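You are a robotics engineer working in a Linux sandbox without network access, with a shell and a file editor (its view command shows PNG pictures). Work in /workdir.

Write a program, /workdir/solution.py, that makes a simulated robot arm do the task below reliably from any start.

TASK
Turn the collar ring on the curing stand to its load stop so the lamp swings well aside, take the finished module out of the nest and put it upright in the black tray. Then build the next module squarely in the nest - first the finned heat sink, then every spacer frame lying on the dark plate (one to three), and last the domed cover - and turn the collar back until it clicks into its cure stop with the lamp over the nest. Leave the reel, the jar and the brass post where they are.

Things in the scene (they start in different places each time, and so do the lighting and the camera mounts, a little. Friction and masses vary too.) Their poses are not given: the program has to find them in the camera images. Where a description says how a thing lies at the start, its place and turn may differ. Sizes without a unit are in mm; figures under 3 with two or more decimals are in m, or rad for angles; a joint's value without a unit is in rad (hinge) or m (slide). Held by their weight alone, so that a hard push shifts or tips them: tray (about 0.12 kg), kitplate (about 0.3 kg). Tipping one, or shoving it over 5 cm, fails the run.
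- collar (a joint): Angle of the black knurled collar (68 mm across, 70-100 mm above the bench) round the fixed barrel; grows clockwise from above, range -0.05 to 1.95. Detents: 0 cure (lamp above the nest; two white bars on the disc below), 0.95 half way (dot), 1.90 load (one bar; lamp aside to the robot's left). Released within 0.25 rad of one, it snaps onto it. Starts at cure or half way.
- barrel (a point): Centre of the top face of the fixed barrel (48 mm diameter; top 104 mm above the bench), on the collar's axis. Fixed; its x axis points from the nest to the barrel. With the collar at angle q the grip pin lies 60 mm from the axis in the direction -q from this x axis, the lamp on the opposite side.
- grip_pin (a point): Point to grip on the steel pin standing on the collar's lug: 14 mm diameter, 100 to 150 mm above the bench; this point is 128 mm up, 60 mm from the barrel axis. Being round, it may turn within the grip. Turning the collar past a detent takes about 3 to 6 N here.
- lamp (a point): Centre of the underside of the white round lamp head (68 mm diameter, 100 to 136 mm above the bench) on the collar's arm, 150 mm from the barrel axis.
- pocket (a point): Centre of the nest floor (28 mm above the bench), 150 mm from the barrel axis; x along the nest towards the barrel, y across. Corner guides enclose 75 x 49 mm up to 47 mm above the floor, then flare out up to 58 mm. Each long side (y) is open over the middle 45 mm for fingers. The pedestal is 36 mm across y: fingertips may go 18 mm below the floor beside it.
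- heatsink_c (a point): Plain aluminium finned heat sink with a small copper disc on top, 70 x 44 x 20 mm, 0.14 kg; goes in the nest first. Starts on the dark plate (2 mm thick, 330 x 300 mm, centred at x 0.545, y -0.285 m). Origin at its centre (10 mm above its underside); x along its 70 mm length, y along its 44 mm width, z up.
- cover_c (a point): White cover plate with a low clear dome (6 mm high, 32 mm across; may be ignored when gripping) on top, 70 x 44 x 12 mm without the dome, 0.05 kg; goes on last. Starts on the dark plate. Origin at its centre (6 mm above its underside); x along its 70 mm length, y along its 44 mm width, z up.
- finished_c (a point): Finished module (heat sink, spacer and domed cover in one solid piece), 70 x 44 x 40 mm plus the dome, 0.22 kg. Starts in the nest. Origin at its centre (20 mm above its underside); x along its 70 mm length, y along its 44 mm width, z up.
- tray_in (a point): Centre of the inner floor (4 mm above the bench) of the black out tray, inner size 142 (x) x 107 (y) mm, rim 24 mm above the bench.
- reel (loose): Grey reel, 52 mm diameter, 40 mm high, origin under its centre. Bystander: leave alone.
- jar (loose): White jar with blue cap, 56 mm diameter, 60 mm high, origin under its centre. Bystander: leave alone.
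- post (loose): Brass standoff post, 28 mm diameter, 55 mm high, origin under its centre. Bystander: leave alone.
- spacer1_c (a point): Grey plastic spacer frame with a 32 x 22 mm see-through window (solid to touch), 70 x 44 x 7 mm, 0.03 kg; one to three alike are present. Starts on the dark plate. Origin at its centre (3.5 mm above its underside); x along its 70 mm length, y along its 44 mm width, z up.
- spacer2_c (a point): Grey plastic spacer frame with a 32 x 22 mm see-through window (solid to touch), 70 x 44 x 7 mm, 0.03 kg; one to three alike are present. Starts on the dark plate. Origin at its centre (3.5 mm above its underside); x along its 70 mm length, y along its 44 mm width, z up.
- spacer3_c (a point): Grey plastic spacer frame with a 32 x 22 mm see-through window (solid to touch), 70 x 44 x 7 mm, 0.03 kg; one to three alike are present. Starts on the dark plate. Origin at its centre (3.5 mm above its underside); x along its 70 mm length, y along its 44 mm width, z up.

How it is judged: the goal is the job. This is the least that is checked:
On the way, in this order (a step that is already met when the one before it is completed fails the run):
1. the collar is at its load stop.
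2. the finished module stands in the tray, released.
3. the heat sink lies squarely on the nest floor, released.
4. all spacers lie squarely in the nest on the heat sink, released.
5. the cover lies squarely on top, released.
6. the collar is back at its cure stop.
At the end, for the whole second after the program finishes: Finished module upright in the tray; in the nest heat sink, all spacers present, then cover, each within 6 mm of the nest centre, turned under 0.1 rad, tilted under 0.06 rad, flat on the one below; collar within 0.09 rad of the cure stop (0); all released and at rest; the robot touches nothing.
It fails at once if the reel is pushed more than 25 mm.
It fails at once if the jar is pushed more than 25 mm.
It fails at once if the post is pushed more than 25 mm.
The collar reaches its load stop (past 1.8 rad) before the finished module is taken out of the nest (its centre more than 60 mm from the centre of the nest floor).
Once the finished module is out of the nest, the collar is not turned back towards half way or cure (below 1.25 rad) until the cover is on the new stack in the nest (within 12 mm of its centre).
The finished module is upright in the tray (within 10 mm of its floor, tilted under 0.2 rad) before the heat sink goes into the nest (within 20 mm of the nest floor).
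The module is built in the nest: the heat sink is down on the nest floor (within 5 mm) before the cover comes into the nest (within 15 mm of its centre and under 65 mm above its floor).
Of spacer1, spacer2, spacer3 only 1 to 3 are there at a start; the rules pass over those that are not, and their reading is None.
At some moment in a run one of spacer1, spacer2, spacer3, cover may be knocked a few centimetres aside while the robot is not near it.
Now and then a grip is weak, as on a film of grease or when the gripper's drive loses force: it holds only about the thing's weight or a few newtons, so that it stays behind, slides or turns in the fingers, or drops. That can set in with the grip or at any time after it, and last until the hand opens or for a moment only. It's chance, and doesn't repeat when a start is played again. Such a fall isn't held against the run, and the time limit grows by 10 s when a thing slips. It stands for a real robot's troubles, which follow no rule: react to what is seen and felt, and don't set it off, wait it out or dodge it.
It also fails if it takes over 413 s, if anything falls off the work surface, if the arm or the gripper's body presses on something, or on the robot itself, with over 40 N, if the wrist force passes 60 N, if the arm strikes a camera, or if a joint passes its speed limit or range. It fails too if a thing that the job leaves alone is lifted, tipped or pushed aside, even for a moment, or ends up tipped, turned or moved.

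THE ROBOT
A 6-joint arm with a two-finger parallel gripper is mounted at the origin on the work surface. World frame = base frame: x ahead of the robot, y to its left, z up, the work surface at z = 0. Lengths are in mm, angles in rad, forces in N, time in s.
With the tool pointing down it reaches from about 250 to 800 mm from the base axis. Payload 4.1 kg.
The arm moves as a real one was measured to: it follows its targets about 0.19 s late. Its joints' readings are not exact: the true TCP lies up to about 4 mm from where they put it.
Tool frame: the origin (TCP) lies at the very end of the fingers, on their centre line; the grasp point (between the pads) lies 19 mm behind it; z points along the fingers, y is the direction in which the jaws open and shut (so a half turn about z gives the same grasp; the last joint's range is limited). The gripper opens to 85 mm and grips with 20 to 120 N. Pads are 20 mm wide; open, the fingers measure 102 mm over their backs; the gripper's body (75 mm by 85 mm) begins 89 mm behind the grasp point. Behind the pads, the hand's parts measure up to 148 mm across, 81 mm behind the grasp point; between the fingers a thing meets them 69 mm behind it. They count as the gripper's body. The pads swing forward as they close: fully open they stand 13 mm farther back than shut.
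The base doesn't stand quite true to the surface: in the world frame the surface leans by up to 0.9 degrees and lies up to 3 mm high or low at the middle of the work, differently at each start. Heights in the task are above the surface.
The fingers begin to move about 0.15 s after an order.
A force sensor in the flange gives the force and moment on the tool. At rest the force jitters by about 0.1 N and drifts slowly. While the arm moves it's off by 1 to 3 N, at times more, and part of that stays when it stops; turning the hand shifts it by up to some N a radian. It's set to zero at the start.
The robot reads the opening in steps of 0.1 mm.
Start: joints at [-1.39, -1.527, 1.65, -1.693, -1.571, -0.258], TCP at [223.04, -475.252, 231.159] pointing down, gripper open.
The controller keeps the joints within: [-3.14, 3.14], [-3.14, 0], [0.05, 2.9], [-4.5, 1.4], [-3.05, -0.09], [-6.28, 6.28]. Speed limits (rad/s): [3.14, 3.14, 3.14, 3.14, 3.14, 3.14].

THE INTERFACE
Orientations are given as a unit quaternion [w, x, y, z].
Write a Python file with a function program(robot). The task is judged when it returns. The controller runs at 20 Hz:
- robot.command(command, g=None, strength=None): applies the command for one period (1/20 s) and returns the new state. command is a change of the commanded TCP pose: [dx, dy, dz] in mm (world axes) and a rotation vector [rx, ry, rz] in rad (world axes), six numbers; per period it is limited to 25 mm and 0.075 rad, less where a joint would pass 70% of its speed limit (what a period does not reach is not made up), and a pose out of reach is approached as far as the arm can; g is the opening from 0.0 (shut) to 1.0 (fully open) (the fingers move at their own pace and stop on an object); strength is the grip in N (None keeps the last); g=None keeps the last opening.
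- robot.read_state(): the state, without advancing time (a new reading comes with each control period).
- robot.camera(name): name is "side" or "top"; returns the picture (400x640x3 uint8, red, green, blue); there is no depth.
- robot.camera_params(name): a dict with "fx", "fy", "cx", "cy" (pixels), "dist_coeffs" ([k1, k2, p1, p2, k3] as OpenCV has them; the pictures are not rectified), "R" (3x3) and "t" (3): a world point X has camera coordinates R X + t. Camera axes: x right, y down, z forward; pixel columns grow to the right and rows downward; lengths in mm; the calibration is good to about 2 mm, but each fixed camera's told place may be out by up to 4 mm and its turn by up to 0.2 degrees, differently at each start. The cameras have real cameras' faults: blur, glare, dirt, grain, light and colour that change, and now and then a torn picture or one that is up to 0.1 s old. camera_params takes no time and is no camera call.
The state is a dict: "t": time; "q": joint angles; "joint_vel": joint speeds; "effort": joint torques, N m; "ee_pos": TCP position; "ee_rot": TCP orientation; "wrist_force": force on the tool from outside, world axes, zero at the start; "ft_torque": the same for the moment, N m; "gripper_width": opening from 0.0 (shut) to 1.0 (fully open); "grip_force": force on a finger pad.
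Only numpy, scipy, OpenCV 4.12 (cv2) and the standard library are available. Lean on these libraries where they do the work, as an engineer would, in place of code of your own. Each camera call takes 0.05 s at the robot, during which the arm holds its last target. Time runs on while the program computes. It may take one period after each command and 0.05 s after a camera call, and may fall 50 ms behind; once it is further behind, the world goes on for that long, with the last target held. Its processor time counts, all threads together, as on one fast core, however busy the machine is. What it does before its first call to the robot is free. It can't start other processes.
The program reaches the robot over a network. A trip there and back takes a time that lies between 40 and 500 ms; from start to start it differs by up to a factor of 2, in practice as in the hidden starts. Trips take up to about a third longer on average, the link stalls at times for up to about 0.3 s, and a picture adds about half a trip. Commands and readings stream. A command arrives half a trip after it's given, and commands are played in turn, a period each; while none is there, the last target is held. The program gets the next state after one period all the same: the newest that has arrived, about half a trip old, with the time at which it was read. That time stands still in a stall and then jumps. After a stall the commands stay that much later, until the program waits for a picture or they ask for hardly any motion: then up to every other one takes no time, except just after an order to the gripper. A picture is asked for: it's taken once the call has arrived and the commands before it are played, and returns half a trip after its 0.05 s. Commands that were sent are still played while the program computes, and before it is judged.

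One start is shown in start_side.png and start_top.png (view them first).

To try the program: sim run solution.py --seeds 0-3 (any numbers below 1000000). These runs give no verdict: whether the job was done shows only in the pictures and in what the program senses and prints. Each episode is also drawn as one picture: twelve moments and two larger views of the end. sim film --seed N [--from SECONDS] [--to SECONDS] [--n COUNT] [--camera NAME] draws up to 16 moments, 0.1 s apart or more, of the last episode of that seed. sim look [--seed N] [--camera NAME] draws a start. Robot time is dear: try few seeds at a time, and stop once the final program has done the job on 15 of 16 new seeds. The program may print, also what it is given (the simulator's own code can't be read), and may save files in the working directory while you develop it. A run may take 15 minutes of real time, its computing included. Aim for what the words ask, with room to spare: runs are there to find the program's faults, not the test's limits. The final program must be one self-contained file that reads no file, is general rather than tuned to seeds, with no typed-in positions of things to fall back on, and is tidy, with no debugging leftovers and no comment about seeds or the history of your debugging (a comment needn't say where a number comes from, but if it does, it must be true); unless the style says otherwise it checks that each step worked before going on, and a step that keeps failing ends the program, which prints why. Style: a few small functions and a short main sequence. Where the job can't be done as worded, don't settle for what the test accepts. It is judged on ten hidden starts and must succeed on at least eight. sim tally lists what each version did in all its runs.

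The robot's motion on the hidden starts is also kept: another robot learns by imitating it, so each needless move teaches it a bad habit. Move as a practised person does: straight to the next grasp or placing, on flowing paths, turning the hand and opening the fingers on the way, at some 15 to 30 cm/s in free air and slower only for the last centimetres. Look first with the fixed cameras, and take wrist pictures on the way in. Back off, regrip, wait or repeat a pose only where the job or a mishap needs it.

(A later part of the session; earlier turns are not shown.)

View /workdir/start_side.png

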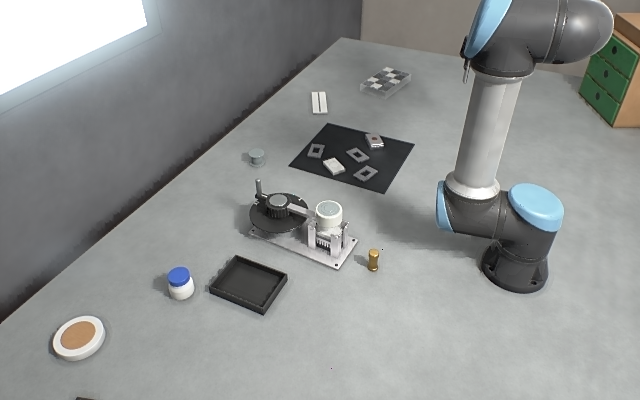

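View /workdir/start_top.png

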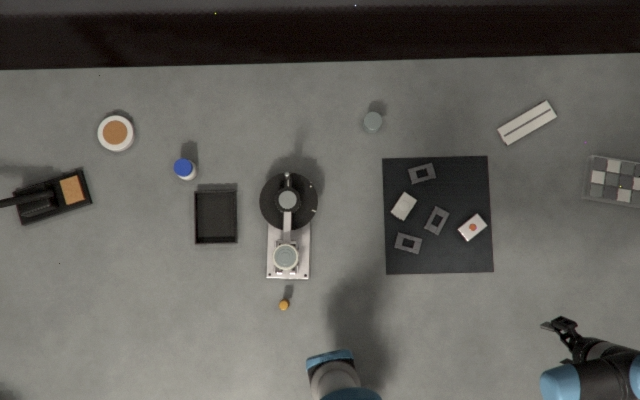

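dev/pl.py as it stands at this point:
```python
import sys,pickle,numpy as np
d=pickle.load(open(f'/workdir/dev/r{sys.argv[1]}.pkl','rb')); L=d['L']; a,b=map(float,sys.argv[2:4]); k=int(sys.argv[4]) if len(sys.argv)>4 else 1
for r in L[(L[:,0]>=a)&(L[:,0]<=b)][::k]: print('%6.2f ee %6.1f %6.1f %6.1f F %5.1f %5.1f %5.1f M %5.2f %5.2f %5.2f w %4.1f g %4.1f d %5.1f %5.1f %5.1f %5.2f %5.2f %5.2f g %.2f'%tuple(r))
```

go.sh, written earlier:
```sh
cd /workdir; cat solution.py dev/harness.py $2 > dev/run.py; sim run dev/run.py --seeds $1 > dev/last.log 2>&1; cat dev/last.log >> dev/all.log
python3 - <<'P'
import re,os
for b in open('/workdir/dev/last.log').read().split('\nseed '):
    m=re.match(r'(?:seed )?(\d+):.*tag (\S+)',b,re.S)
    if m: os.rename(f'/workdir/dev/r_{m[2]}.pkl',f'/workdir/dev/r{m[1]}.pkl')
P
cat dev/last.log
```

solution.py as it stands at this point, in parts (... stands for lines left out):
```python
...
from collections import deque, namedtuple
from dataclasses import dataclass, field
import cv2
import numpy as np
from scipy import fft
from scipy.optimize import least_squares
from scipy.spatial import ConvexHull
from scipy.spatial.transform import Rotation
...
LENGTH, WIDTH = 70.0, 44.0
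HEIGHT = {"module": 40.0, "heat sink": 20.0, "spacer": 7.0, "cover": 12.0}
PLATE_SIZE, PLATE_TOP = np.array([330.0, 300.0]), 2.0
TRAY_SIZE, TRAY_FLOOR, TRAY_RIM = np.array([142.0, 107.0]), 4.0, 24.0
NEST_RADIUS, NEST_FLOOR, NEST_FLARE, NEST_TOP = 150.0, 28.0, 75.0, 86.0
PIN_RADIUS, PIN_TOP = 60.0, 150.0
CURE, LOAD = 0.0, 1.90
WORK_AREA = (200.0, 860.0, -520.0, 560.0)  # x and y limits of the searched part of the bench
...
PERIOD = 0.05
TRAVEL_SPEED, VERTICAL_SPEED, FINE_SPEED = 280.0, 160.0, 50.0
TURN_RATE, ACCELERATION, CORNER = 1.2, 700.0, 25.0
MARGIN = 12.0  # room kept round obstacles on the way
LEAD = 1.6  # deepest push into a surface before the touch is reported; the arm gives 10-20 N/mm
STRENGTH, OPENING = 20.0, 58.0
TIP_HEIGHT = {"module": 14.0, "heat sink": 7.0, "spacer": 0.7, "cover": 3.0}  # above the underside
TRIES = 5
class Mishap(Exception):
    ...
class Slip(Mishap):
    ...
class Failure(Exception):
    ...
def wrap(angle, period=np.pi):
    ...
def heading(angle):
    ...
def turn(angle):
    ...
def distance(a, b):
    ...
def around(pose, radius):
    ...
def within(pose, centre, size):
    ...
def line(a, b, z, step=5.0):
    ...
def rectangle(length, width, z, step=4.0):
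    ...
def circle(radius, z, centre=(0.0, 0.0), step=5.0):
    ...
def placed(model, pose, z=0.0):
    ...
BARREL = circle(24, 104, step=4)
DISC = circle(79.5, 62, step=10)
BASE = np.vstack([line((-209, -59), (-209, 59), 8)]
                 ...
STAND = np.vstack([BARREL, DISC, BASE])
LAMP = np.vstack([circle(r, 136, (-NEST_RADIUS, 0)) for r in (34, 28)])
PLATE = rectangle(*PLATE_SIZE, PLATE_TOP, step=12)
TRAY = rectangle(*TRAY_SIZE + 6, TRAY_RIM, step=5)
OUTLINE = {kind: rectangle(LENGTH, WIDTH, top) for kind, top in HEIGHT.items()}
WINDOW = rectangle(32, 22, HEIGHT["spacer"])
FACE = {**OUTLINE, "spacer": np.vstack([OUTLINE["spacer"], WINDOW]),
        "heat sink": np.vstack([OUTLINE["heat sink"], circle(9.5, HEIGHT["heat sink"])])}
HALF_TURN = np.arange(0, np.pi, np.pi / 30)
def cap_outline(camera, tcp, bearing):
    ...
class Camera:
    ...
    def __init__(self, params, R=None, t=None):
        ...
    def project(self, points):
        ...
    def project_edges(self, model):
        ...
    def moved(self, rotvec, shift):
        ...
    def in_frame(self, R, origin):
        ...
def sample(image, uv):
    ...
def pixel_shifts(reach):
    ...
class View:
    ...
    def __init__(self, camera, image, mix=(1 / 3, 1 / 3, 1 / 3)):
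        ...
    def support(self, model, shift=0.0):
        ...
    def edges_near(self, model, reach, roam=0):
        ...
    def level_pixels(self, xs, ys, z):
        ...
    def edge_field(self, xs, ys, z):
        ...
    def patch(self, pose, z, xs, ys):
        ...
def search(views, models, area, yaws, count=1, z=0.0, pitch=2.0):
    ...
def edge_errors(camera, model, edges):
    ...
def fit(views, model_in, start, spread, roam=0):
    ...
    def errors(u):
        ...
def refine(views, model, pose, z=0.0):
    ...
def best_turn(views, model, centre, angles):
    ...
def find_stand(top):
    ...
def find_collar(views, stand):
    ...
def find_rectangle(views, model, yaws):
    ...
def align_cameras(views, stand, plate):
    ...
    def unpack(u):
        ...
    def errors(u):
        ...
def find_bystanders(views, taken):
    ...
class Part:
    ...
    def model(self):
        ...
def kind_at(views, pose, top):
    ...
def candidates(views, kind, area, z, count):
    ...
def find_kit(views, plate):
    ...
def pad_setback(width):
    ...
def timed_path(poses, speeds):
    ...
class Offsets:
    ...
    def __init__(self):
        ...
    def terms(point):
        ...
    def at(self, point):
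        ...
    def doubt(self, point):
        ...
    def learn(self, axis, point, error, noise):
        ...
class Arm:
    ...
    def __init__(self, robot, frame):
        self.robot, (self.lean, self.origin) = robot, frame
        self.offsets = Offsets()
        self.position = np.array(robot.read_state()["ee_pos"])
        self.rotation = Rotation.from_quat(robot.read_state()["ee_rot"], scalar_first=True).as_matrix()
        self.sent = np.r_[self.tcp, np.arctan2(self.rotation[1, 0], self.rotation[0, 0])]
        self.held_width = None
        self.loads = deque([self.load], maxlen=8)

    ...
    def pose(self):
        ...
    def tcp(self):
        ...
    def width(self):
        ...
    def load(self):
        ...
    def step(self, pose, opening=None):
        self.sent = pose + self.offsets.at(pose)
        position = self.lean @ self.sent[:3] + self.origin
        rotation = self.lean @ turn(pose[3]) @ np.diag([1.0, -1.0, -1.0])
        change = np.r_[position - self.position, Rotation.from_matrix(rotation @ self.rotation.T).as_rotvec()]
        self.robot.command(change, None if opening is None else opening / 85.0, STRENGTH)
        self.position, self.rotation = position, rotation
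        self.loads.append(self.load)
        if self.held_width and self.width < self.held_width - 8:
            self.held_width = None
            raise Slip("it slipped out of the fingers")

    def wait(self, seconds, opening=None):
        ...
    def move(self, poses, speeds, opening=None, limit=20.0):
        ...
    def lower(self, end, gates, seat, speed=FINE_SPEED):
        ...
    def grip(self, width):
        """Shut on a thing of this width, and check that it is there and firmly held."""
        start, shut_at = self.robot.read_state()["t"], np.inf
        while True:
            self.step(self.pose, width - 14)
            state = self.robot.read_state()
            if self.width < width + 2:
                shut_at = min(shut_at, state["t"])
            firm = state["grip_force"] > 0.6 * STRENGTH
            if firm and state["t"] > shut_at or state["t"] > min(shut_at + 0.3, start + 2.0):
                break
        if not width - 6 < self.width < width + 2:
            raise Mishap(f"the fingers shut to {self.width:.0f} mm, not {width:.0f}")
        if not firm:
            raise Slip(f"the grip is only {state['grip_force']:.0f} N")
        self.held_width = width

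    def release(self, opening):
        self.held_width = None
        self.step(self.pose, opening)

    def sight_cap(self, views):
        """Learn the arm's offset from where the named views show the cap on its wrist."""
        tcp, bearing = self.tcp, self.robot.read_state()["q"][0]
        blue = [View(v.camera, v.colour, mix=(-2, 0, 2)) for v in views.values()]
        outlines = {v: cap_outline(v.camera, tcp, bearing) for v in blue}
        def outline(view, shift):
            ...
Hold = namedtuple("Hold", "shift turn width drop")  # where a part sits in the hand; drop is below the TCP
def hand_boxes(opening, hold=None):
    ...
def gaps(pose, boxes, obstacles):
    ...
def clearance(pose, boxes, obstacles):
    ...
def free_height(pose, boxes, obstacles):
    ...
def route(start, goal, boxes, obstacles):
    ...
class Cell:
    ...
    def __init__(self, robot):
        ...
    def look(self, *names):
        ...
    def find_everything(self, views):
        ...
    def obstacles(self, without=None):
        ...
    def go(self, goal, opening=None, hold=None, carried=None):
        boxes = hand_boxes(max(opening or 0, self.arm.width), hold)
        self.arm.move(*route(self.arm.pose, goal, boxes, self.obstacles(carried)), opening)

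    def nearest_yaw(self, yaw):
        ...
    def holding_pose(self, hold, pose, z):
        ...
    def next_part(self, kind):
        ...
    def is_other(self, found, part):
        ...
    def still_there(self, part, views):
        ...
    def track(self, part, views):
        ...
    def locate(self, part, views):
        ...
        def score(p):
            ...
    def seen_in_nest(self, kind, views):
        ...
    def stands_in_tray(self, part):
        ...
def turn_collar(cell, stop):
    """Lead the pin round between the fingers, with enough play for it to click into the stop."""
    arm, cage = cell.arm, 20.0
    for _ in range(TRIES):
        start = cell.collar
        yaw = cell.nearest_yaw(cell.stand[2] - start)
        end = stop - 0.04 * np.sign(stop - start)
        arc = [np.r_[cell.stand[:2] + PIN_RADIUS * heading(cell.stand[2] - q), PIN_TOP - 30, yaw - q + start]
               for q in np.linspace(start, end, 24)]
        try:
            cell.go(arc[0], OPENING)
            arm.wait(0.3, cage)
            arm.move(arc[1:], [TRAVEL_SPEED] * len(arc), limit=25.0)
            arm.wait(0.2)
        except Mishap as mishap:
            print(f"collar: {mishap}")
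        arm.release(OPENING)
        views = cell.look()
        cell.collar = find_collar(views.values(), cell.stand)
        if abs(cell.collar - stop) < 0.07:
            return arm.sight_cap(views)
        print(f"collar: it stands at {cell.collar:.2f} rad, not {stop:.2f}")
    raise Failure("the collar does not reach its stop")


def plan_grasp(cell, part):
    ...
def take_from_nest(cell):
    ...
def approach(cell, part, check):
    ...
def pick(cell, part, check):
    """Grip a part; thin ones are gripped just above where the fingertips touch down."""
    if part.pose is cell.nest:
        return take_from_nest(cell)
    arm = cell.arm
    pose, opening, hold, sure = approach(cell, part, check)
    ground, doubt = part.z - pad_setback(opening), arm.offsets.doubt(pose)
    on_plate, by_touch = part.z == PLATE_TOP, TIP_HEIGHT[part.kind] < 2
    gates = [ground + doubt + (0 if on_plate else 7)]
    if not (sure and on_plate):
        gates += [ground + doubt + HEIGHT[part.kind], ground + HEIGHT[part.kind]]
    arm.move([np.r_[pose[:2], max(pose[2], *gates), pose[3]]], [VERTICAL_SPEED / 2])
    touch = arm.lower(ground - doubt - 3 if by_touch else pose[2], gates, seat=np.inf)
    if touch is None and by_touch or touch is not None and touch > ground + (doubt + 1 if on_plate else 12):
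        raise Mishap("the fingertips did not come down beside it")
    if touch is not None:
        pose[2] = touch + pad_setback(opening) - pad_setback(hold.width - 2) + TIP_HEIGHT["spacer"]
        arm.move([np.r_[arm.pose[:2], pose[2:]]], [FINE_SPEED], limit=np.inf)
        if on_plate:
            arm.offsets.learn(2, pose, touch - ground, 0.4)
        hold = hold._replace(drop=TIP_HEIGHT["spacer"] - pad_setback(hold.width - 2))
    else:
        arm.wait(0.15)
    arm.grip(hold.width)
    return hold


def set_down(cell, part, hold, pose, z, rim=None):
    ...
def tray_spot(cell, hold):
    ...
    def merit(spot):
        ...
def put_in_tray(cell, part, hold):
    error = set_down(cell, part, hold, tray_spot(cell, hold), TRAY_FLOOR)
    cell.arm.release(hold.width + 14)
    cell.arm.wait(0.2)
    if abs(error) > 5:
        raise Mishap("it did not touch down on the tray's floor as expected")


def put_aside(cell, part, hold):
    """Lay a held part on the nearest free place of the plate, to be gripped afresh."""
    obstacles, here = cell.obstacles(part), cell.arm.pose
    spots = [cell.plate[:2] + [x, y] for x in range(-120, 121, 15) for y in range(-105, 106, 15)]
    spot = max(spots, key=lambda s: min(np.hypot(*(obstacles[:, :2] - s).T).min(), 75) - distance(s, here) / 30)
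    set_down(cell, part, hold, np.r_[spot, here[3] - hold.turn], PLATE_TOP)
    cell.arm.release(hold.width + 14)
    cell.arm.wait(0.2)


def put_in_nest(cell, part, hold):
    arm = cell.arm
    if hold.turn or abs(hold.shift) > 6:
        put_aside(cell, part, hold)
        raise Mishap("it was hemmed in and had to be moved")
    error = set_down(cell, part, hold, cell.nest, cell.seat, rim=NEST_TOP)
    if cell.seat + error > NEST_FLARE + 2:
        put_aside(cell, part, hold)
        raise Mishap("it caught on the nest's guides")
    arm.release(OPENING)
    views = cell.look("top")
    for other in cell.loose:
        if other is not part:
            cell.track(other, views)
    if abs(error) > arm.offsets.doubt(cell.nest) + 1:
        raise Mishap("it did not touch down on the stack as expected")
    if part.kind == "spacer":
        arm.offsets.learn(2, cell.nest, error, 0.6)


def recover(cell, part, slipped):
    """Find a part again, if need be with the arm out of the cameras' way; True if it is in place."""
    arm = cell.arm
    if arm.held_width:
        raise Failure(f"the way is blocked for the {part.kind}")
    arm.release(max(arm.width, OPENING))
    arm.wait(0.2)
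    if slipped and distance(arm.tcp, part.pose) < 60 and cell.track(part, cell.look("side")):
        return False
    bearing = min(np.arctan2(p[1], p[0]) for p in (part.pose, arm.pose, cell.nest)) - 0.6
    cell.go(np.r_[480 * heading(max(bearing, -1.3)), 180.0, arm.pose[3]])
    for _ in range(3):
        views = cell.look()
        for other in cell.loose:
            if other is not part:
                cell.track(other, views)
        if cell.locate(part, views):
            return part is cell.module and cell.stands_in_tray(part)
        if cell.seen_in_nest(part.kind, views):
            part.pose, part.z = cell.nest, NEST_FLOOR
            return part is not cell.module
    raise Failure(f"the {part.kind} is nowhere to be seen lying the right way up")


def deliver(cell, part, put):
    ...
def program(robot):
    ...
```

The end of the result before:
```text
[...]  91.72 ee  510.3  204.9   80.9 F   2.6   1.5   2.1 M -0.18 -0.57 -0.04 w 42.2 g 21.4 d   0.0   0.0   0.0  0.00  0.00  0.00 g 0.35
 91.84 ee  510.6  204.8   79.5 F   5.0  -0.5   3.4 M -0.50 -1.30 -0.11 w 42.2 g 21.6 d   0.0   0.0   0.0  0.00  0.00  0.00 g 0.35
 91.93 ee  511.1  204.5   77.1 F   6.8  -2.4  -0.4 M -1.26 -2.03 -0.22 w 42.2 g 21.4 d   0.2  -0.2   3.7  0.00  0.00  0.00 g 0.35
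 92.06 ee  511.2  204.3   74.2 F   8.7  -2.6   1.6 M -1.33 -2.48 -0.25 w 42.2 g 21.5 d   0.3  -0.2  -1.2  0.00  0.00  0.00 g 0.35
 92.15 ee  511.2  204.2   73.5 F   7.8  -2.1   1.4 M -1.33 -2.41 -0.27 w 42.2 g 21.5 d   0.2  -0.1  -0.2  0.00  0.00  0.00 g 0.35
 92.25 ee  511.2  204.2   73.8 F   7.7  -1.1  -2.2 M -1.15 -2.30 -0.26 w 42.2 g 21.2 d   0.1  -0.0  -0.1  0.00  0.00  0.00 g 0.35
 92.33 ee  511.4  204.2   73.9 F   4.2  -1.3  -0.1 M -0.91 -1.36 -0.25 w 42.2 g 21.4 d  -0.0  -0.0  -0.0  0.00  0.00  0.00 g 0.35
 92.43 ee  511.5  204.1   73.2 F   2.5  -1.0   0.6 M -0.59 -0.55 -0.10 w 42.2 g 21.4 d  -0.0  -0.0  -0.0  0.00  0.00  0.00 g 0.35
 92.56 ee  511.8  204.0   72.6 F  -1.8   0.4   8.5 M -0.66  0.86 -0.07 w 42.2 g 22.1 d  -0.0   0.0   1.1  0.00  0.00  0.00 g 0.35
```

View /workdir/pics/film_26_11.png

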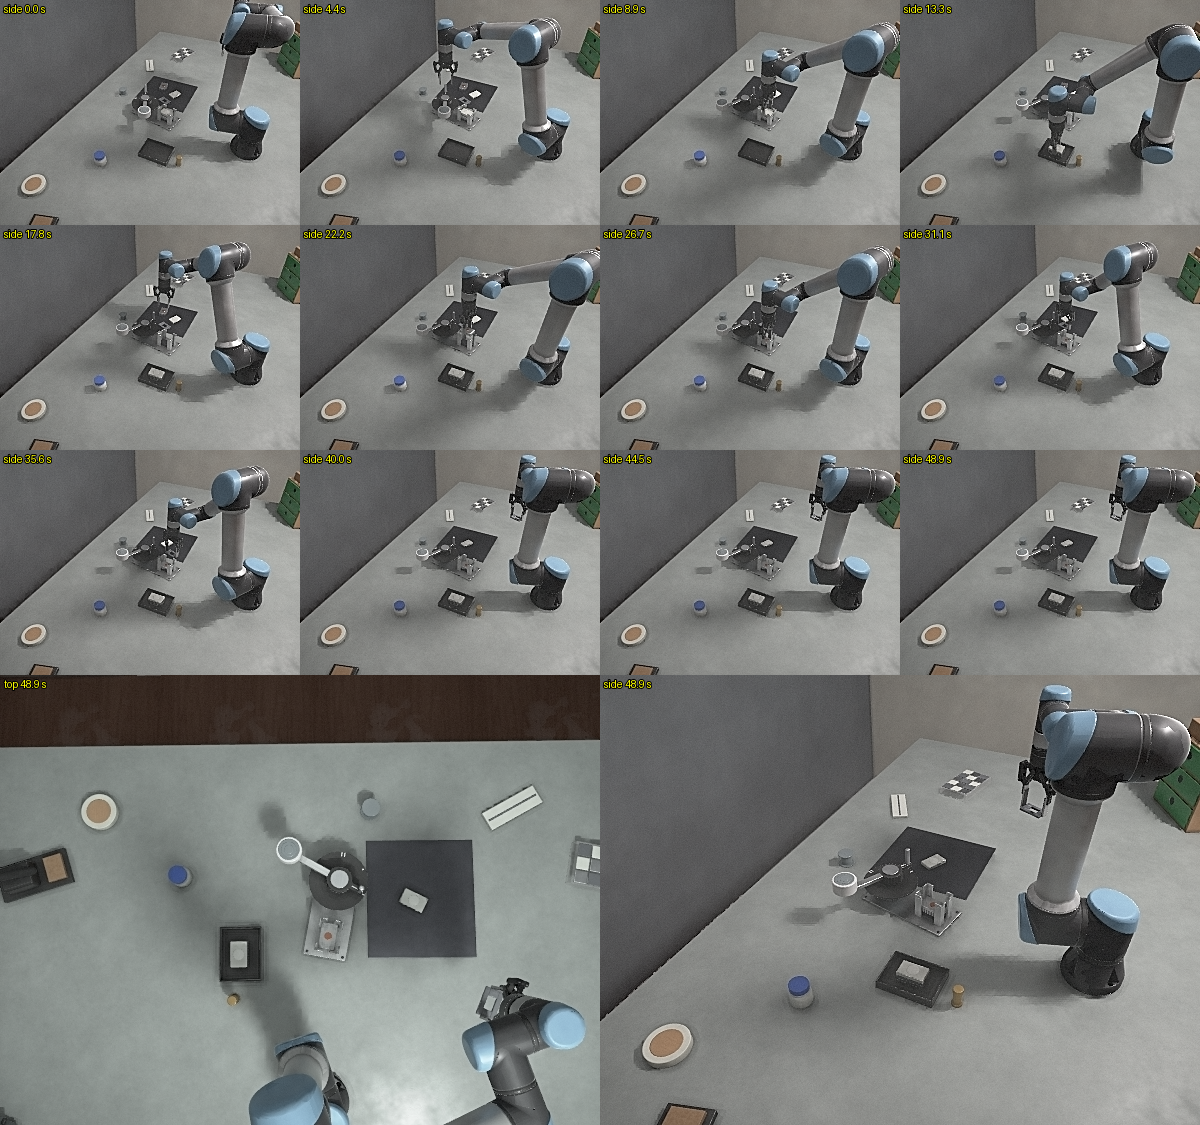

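```bash
cd /workdir; python3 - <<'E'
s=open('solution.py').read()
def rep(a,b):
    global s
    assert s.count(a)==1,(s.count(a),a); s=s.replace(a,b)
rep("        self.held_width = None\n        self.loads =","        self.opening, self.held_width, self.faltered = self.width, None, False\n        self.loads =")
rep('''        self.robot.command(change, None if opening is None else opening / 85.0, STRENGTH)
''','''        self.opening = opening or self.opening
        state = self.robot.command(change, min(self.opening / 85.0, 1.0), STRENGTH)
''')
rep('''        if self.held_width and self.width < self.held_width - 8:
            self.held_width = None
            raise Slip("it slipped out of the fingers")
''','''        if self.held_width:
            self.faltered |= state["grip_force"] < 0.6 * STRENGTH
            if self.width < self.held_width - 8:
                self.held_width = None
                raise Slip("it slipped out of the fingers")
''')
rep("        self.held_width = width\n","        self.held_width, self.faltered = width, False\n")
rep("hand_boxes(max(opening or 0, self.arm.width), hold)","hand_boxes(max(opening or 0, hold.width if hold else self.arm.opening), hold)")
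rep("arm.release(max(arm.width, OPENING))","arm.release(max(arm.opening, OPENING if arm.opening < WIDTH else 84.0 * (arm.opening == LENGTH - 14)))")
rep("arm.release(max(arm.opening, OPENING if arm.opening < WIDTH else 84.0 * (arm.opening == LENGTH - 14)))","arm.release()")
rep('''    def release(self, opening):
        self.held_width = None
        self.step(self.pose, opening)
''','''    def release(self):
        self.held_width = None
        self.step(self.pose, self.let_go)
''')
rep("        self.opening, self.held_width, self.faltered = self.width, None, False\n","        self.opening, self.let_go = self.width, OPENING\n        self.held_width, self.faltered = None, False\n")
rep('''        start, shut_at = self.robot.read_state()["t"], np.inf
''','''        start, shut_at, self.let_go = self.robot.read_state()["t"], np.inf, width + 14
''')
s=s.replace("release(hold.width + 14)","release()").replace("release(OPENING)","release()")
rep('''    else:
        arm.wait(0.15)
    arm.grip''','''    arm.wait(0.15 if touch is None else 0.05)
    arm.grip''')
open('solution.py','w').write(s)
E
cat > dev/cal.py <<'E'

def _program(robot):
    np.set_printoptions(precision=1,suppress=True,linewidth=200)
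    cell=Cell(robot); arm=cell.arm; rec=[]
    def cap():
        arm.wait(.2); views=cell.look(); tcp,b=arm.tcp,robot.read_state()['q'][0]
        blue=[View(v.camera,v.colour,mix=(-2,0,2)) for v in views.values()]; O={v:cap_outline(v.camera,tcp,b) for v in blue}
        f=lambda v,s:placed(O[v],(*s[:2],0.),s[2]); s=fit(blue,f,np.zeros(3),np.full(3,10.),roam=6)
        return s-arm.offsets.at(tcp)[:3]
    for i,p in enumerate(sorted(cell.loose,key=lambda p:p.kind!='spacer')):
        hold=pick(cell,p,False); z=None
        if p.kind!='spacer':
            goal=np.array([420,-20,0.] if p.kind=='cover' else [540,-50,np.pi/2]); set_down(cell,p,hold,goal,0.)
        arm.release(); s=cap(); rec.append((p,np.r_[arm.tcp+arm.offsets.at(arm.tcp)[:3],arm.pose[3]],s,arm.offsets.at(arm.tcp)[2]))
    cell.go(np.r_[480*heading(-1.2),180,arm.pose[3]]); V=list(cell.look().values())
    for p,h,s,oz in rec:
        q=refine(V[:1],FACE[p.kind],search(V[:1],[FACE[p.kind]],around(h,12),h[3]+np.array([-.05,0,.05]),z=p.z)[0],p.z); n=heading(h[3]+np.pi/2)
        print('CAL %s at %s n %s tip %.1f cap %.1f  capxyz %s touchz %.1f'%(p.kind,h[:2],np.round(n,2).tolist(),(q[:2]-h[:2])@n,s[:2]@n,s,-oz))
E
bash dev/go.sh 4 dev/cal.py | grep -E 'CAL|seed|Err|line|stop'; bash dev/go.sh 12 dev/cal.py | grep -E 'CAL|seed|Err|line|stop';  bash dev/go.sh 1 dev/cal.py | grep -E 'CAL|seed|Err|line|stop'
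```

```text
seed 4: ran (41.24 s, 1.02 s of it while the program computed)
    CAL spacer at [ 448.4 -313.4] n [0.96, 0.28] tip 0.6 cap -0.9  capxyz [-1.5  1.7 -6.2] touchz -5.2
    CAL spacer at [ 526.2 -272.6] n [0.85, 0.52] tip 0.7 cap -0.9  capxyz [-1.9  1.4 -6.5] touchz -5.4
    CAL spacer at [ 598.3 -393.3] n [-0.28, 0.96] tip 2.3 cap 2.4  capxyz [-1.5  2.1 -7.3] touchz -6.1
    CAL cover at [420. -20.] n [0.0, 1.0] tip 1.8 cap 1.2  capxyz [-2.   1.2 -5.2] touchz -4.5
    CAL heat sink at [540. -50.] n [1.0, 0.0] tip -1.3 cap -2.3  capxyz [-2.3  1.8 -5.5] touchz -4.9
seed 4 drawn, picture: /workdir/pics/film_27_4.png
seed 12: ran (38.78 s, 0.68 s of it while the program computed)
    CAL spacer at [ 437.8 -325. ] n [0.75, 0.66] tip 7.8 cap 6.2  capxyz [1.3 7.9 1.7] touchz -2.6
    CAL spacer at [ 558.2 -224.1] n [-0.26, 0.97] tip 5.3 cap 6.3  capxyz [ 1.   6.8 -0.7] touchz -2.3
    CAL spacer at [ 429.8 -225.5] n [-0.23, 0.97] tip 4.8 cap 6.4  capxyz [0.9 6.7 1.8] touchz -2.4
    CAL cover at [420. -20.] n [0.0, 1.0] tip 5.7 cap 4.8  capxyz [1.  4.8 0.3] touchz -2.0
    CAL heat sink at [540. -50.] n [-1.0, 0.0] tip -2.4 cap -0.1  capxyz [ 0.1  5.4 -1.7] touchz -1.9
seed 12 drawn, picture: /workdir/pics/film_28_12.png
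seed 1: stopped at 11.29 s: the program stopped with an error, or used up its computing time (11.29 s, 0.56 s of it while the program computed)
      File "/workdir/dev/run.py", line 1010, in program
      File "/workdir/dev/run.py", line 1026, in _program
      File "/workdir/dev/run.py", line 844, in pick
seed 1 drawn, picture: /workdir/pics/film_29_1.png
```

```bash
cd /workdir; cat dev/last.log; python3 dev/pl.py 1 6 12 3
```

```text
seed 1: stopped at 11.29 s: the program stopped with an error, or used up its computing time (11.29 s, 0.56 s of it while the program computed)
  peaks (forces smoothed over 0.04 s; joint_speed as a share of its limit): {'wrist_N': 13.22, 'joint_speed': 0.2}
  printed:
    Traceback (most recent call last):
      File "/workdir/dev/run.py", line 1010, in program
        try: _program(R)
             ~~~~~~~~^^^
      File "/workdir/dev/run.py", line 1026, in _program
        hold=pick(cell,p,False); z=None
      File "/workdir/dev/run.py", line 844, in pick
        raise Mishap("the fingertips did not come down beside it")
    program.Mishap: the fingertips did not come down beside it
      1.2 find_everything None ['cover', 'spacer', 'heat sink', 'spacer', 'spacer'] q 0.96
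      6.5 lower end -16.1 gates [6.5] -> -1.0  dur 2.8 lat 1.9 Fz 5.7
      6.8 learn ax2 err 2.3 -> [0.  0.  2.3]
      7.4 grip w 42.2 f 21.3 load [0.4 0.1 1.6] dur 0.6
     10.4 lower end -8.9 gates [-0.7] -> 3.8  dur 0.5 lat 1.3 Fz 7.7
     10.4 tag 52.914
seed 1 drawn, picture: /workdir/pics/film_29_1.png
1 run
  6.02 ee  572.6 -244.7   -0.0 F   1.0   5.3   0.3 M  0.01 -0.03  0.06 w 58.0 g  0.0 d  -0.0  -0.0  -0.1  0.00  0.00  0.00 g 0.68
  6.19 ee  572.6 -244.7   -0.6 F   1.0   5.1   0.2 M  0.02 -0.04  0.09 w 58.0 g  0.0 d  -0.0  -0.0  -0.2  0.00  0.00  0.00 g 0.68
  6.34 ee  572.6 -244.7   -1.1 F   0.3   5.4   0.2 M  0.03 -0.03  0.09 w 58.0 g  0.0 d  -0.0  -0.0  -0.2  0.00  0.00  0.00 g 0.68
  6.50 ee  572.6 -244.8   -1.5 F  -0.5   5.9   4.9 M  0.15  0.42  0.03 w 58.0 g  2.3 d  -0.0  -0.0  -0.2  0.00  0.00  0.00 g 0.68
  6.66 ee  572.8 -244.9   -1.6 F  -0.8   6.6   8.4 M  0.18  0.56  0.03 w 58.0 g  4.0 d   0.0   0.0   1.4  0.00  0.00  0.00 g 0.68
  6.80 ee  573.0 -245.1   -1.6 F  -1.2   7.0  12.6 M  0.40  0.78 -0.02 w 58.0 g  6.3 d   0.0   0.0   0.0  0.00  0.00  0.00 g 0.68
  6.95 ee  572.9 -245.0   -1.4 F   2.6   5.2   1.5 M -0.15 -0.34  0.12 w 58.0 g  0.5 d   0.0   0.0   0.0  0.00  0.00  0.00 g 0.35
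  7.08 ee  572.6 -244.7    0.1 F   1.5   4.6   0.4 M  0.03 -0.04  0.08 w 58.0 g  0.0 d   0.0   0.0   0.0  0.00  0.00  0.00 g 0.35
  7.26 ee  572.6 -244.7    2.0 F   1.0   4.4  -0.3 M -0.02 -0.02  0.08 w 48.3 g  0.0 d   0.0   0.0   0.0  0.00  0.00  0.00 g 0.35
  7.41 ee  572.7 -244.8    2.5 F   1.4   4.4   1.1 M  0.00 -0.07  0.07 w 42.2 g 21.2 d   0.0   0.0   0.0  0.00  0.00  0.00 g 0.68
  7.49 ee  572.7 -244.8    2.5 F   1.2   4.8   0.5 M  0.01 -0.08  0.08 w 42.2 g 21.2 d   0.0   0.0   0.0  0.00  0.00  0.00 g 0.68
  8.53 ee  572.6 -244.7    2.5 F   1.2   4.9   0.2 M  0.03 -0.04  0.09 w 58.0 g  0.0 d   0.0   0.0   2.6  0.00  0.00  0.00 g 0.68
  8.68 ee  572.6 -244.7    2.4 F   1.1   4.9   0.4 M  0.02 -0.03  0.09 w 58.0 g  0.0 d   0.4  -0.5   7.2 -0.00 -0.00 -0.00 g 0.68
  8.82 ee  572.6 -244.7    2.9 F   1.0   4.4   0.3 M  0.03 -0.03  0.08 w 58.0 g  0.0 d   3.7  -5.5   1.7 -0.00 -0.00 -0.01 g 0.68
  8.98 ee  572.7 -244.7   10.3 F   1.5   5.1  -1.1 M  0.02 -0.03  0.09 w 58.0 g  0.0 d   6.6  -9.9   0.3 -0.00 -0.00 -0.01 g 0.68
  9.10 ee  573.6 -245.9   20.0 F   0.7   4.8  -0.5 M  0.10  0.03  0.07 w 58.0 g  0.0 d   5.2  -7.9   0.3 -0.00 -0.00 -0.01 g 0.68
  9.28 ee  582.8 -259.0   31.6 F   1.4   6.7   0.9 M  0.13  0.03  0.08 w 58.0 g  0.0 d   2.4  -3.6   0.1 -0.00 -0.00 -0.00 g 0.68
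  9.43 ee  598.5 -282.5   34.7 F   1.6   5.4   0.8 M  0.04 -0.03  0.09 w 58.0 g  0.0 d  -0.0  -0.0  -0.9 -0.00 -0.00 -0.00 g 0.68
  9.58 ee  614.3 -306.5   35.9 F   0.9   5.8   1.1 M -0.05 -0.08  0.10 w 58.0 g  0.0 d  -0.0  -0.0  -4.0 -0.00 -0.00 -0.00 g 0.68
  9.72 ee  623.4 -320.8   36.3 F   2.2   3.7  -0.0 M -0.06 -0.10  0.09 w 58.0 g  0.0 d  -0.0  -0.0  -4.0 -0.00 -0.00 -0.00 g 0.68
  9.88 ee  627.0 -326.2   34.2 F   1.3   4.8   0.6 M -0.00 -0.04  0.09 w 58.0 g  0.0 d  -0.0  -0.0  -2.6 -0.00 -0.00 -0.00 g 0.68
 10.03 ee  627.7 -327.4   25.0 F   2.2   4.4   0.6 M  0.01 -0.04  0.08 w 58.0 g  0.0 d  -0.0  -0.0  -0.2  0.00  0.00  0.00 g 0.68
 10.17 ee  627.7 -327.7   15.0 F   1.8   5.0   1.4 M  0.03 -0.06  0.09 w 58.0 g  0.0 d   0.0   0.0   0.0  0.00  0.00  0.00 g 0.68
 10.32 ee  627.6 -327.7    5.2 F   1.1   4.1   7.7 M -0.33  0.09  0.07 w 58.0 g  4.5 d   0.0   0.0   0.0  0.00  0.00  0.00 g 0.68
```

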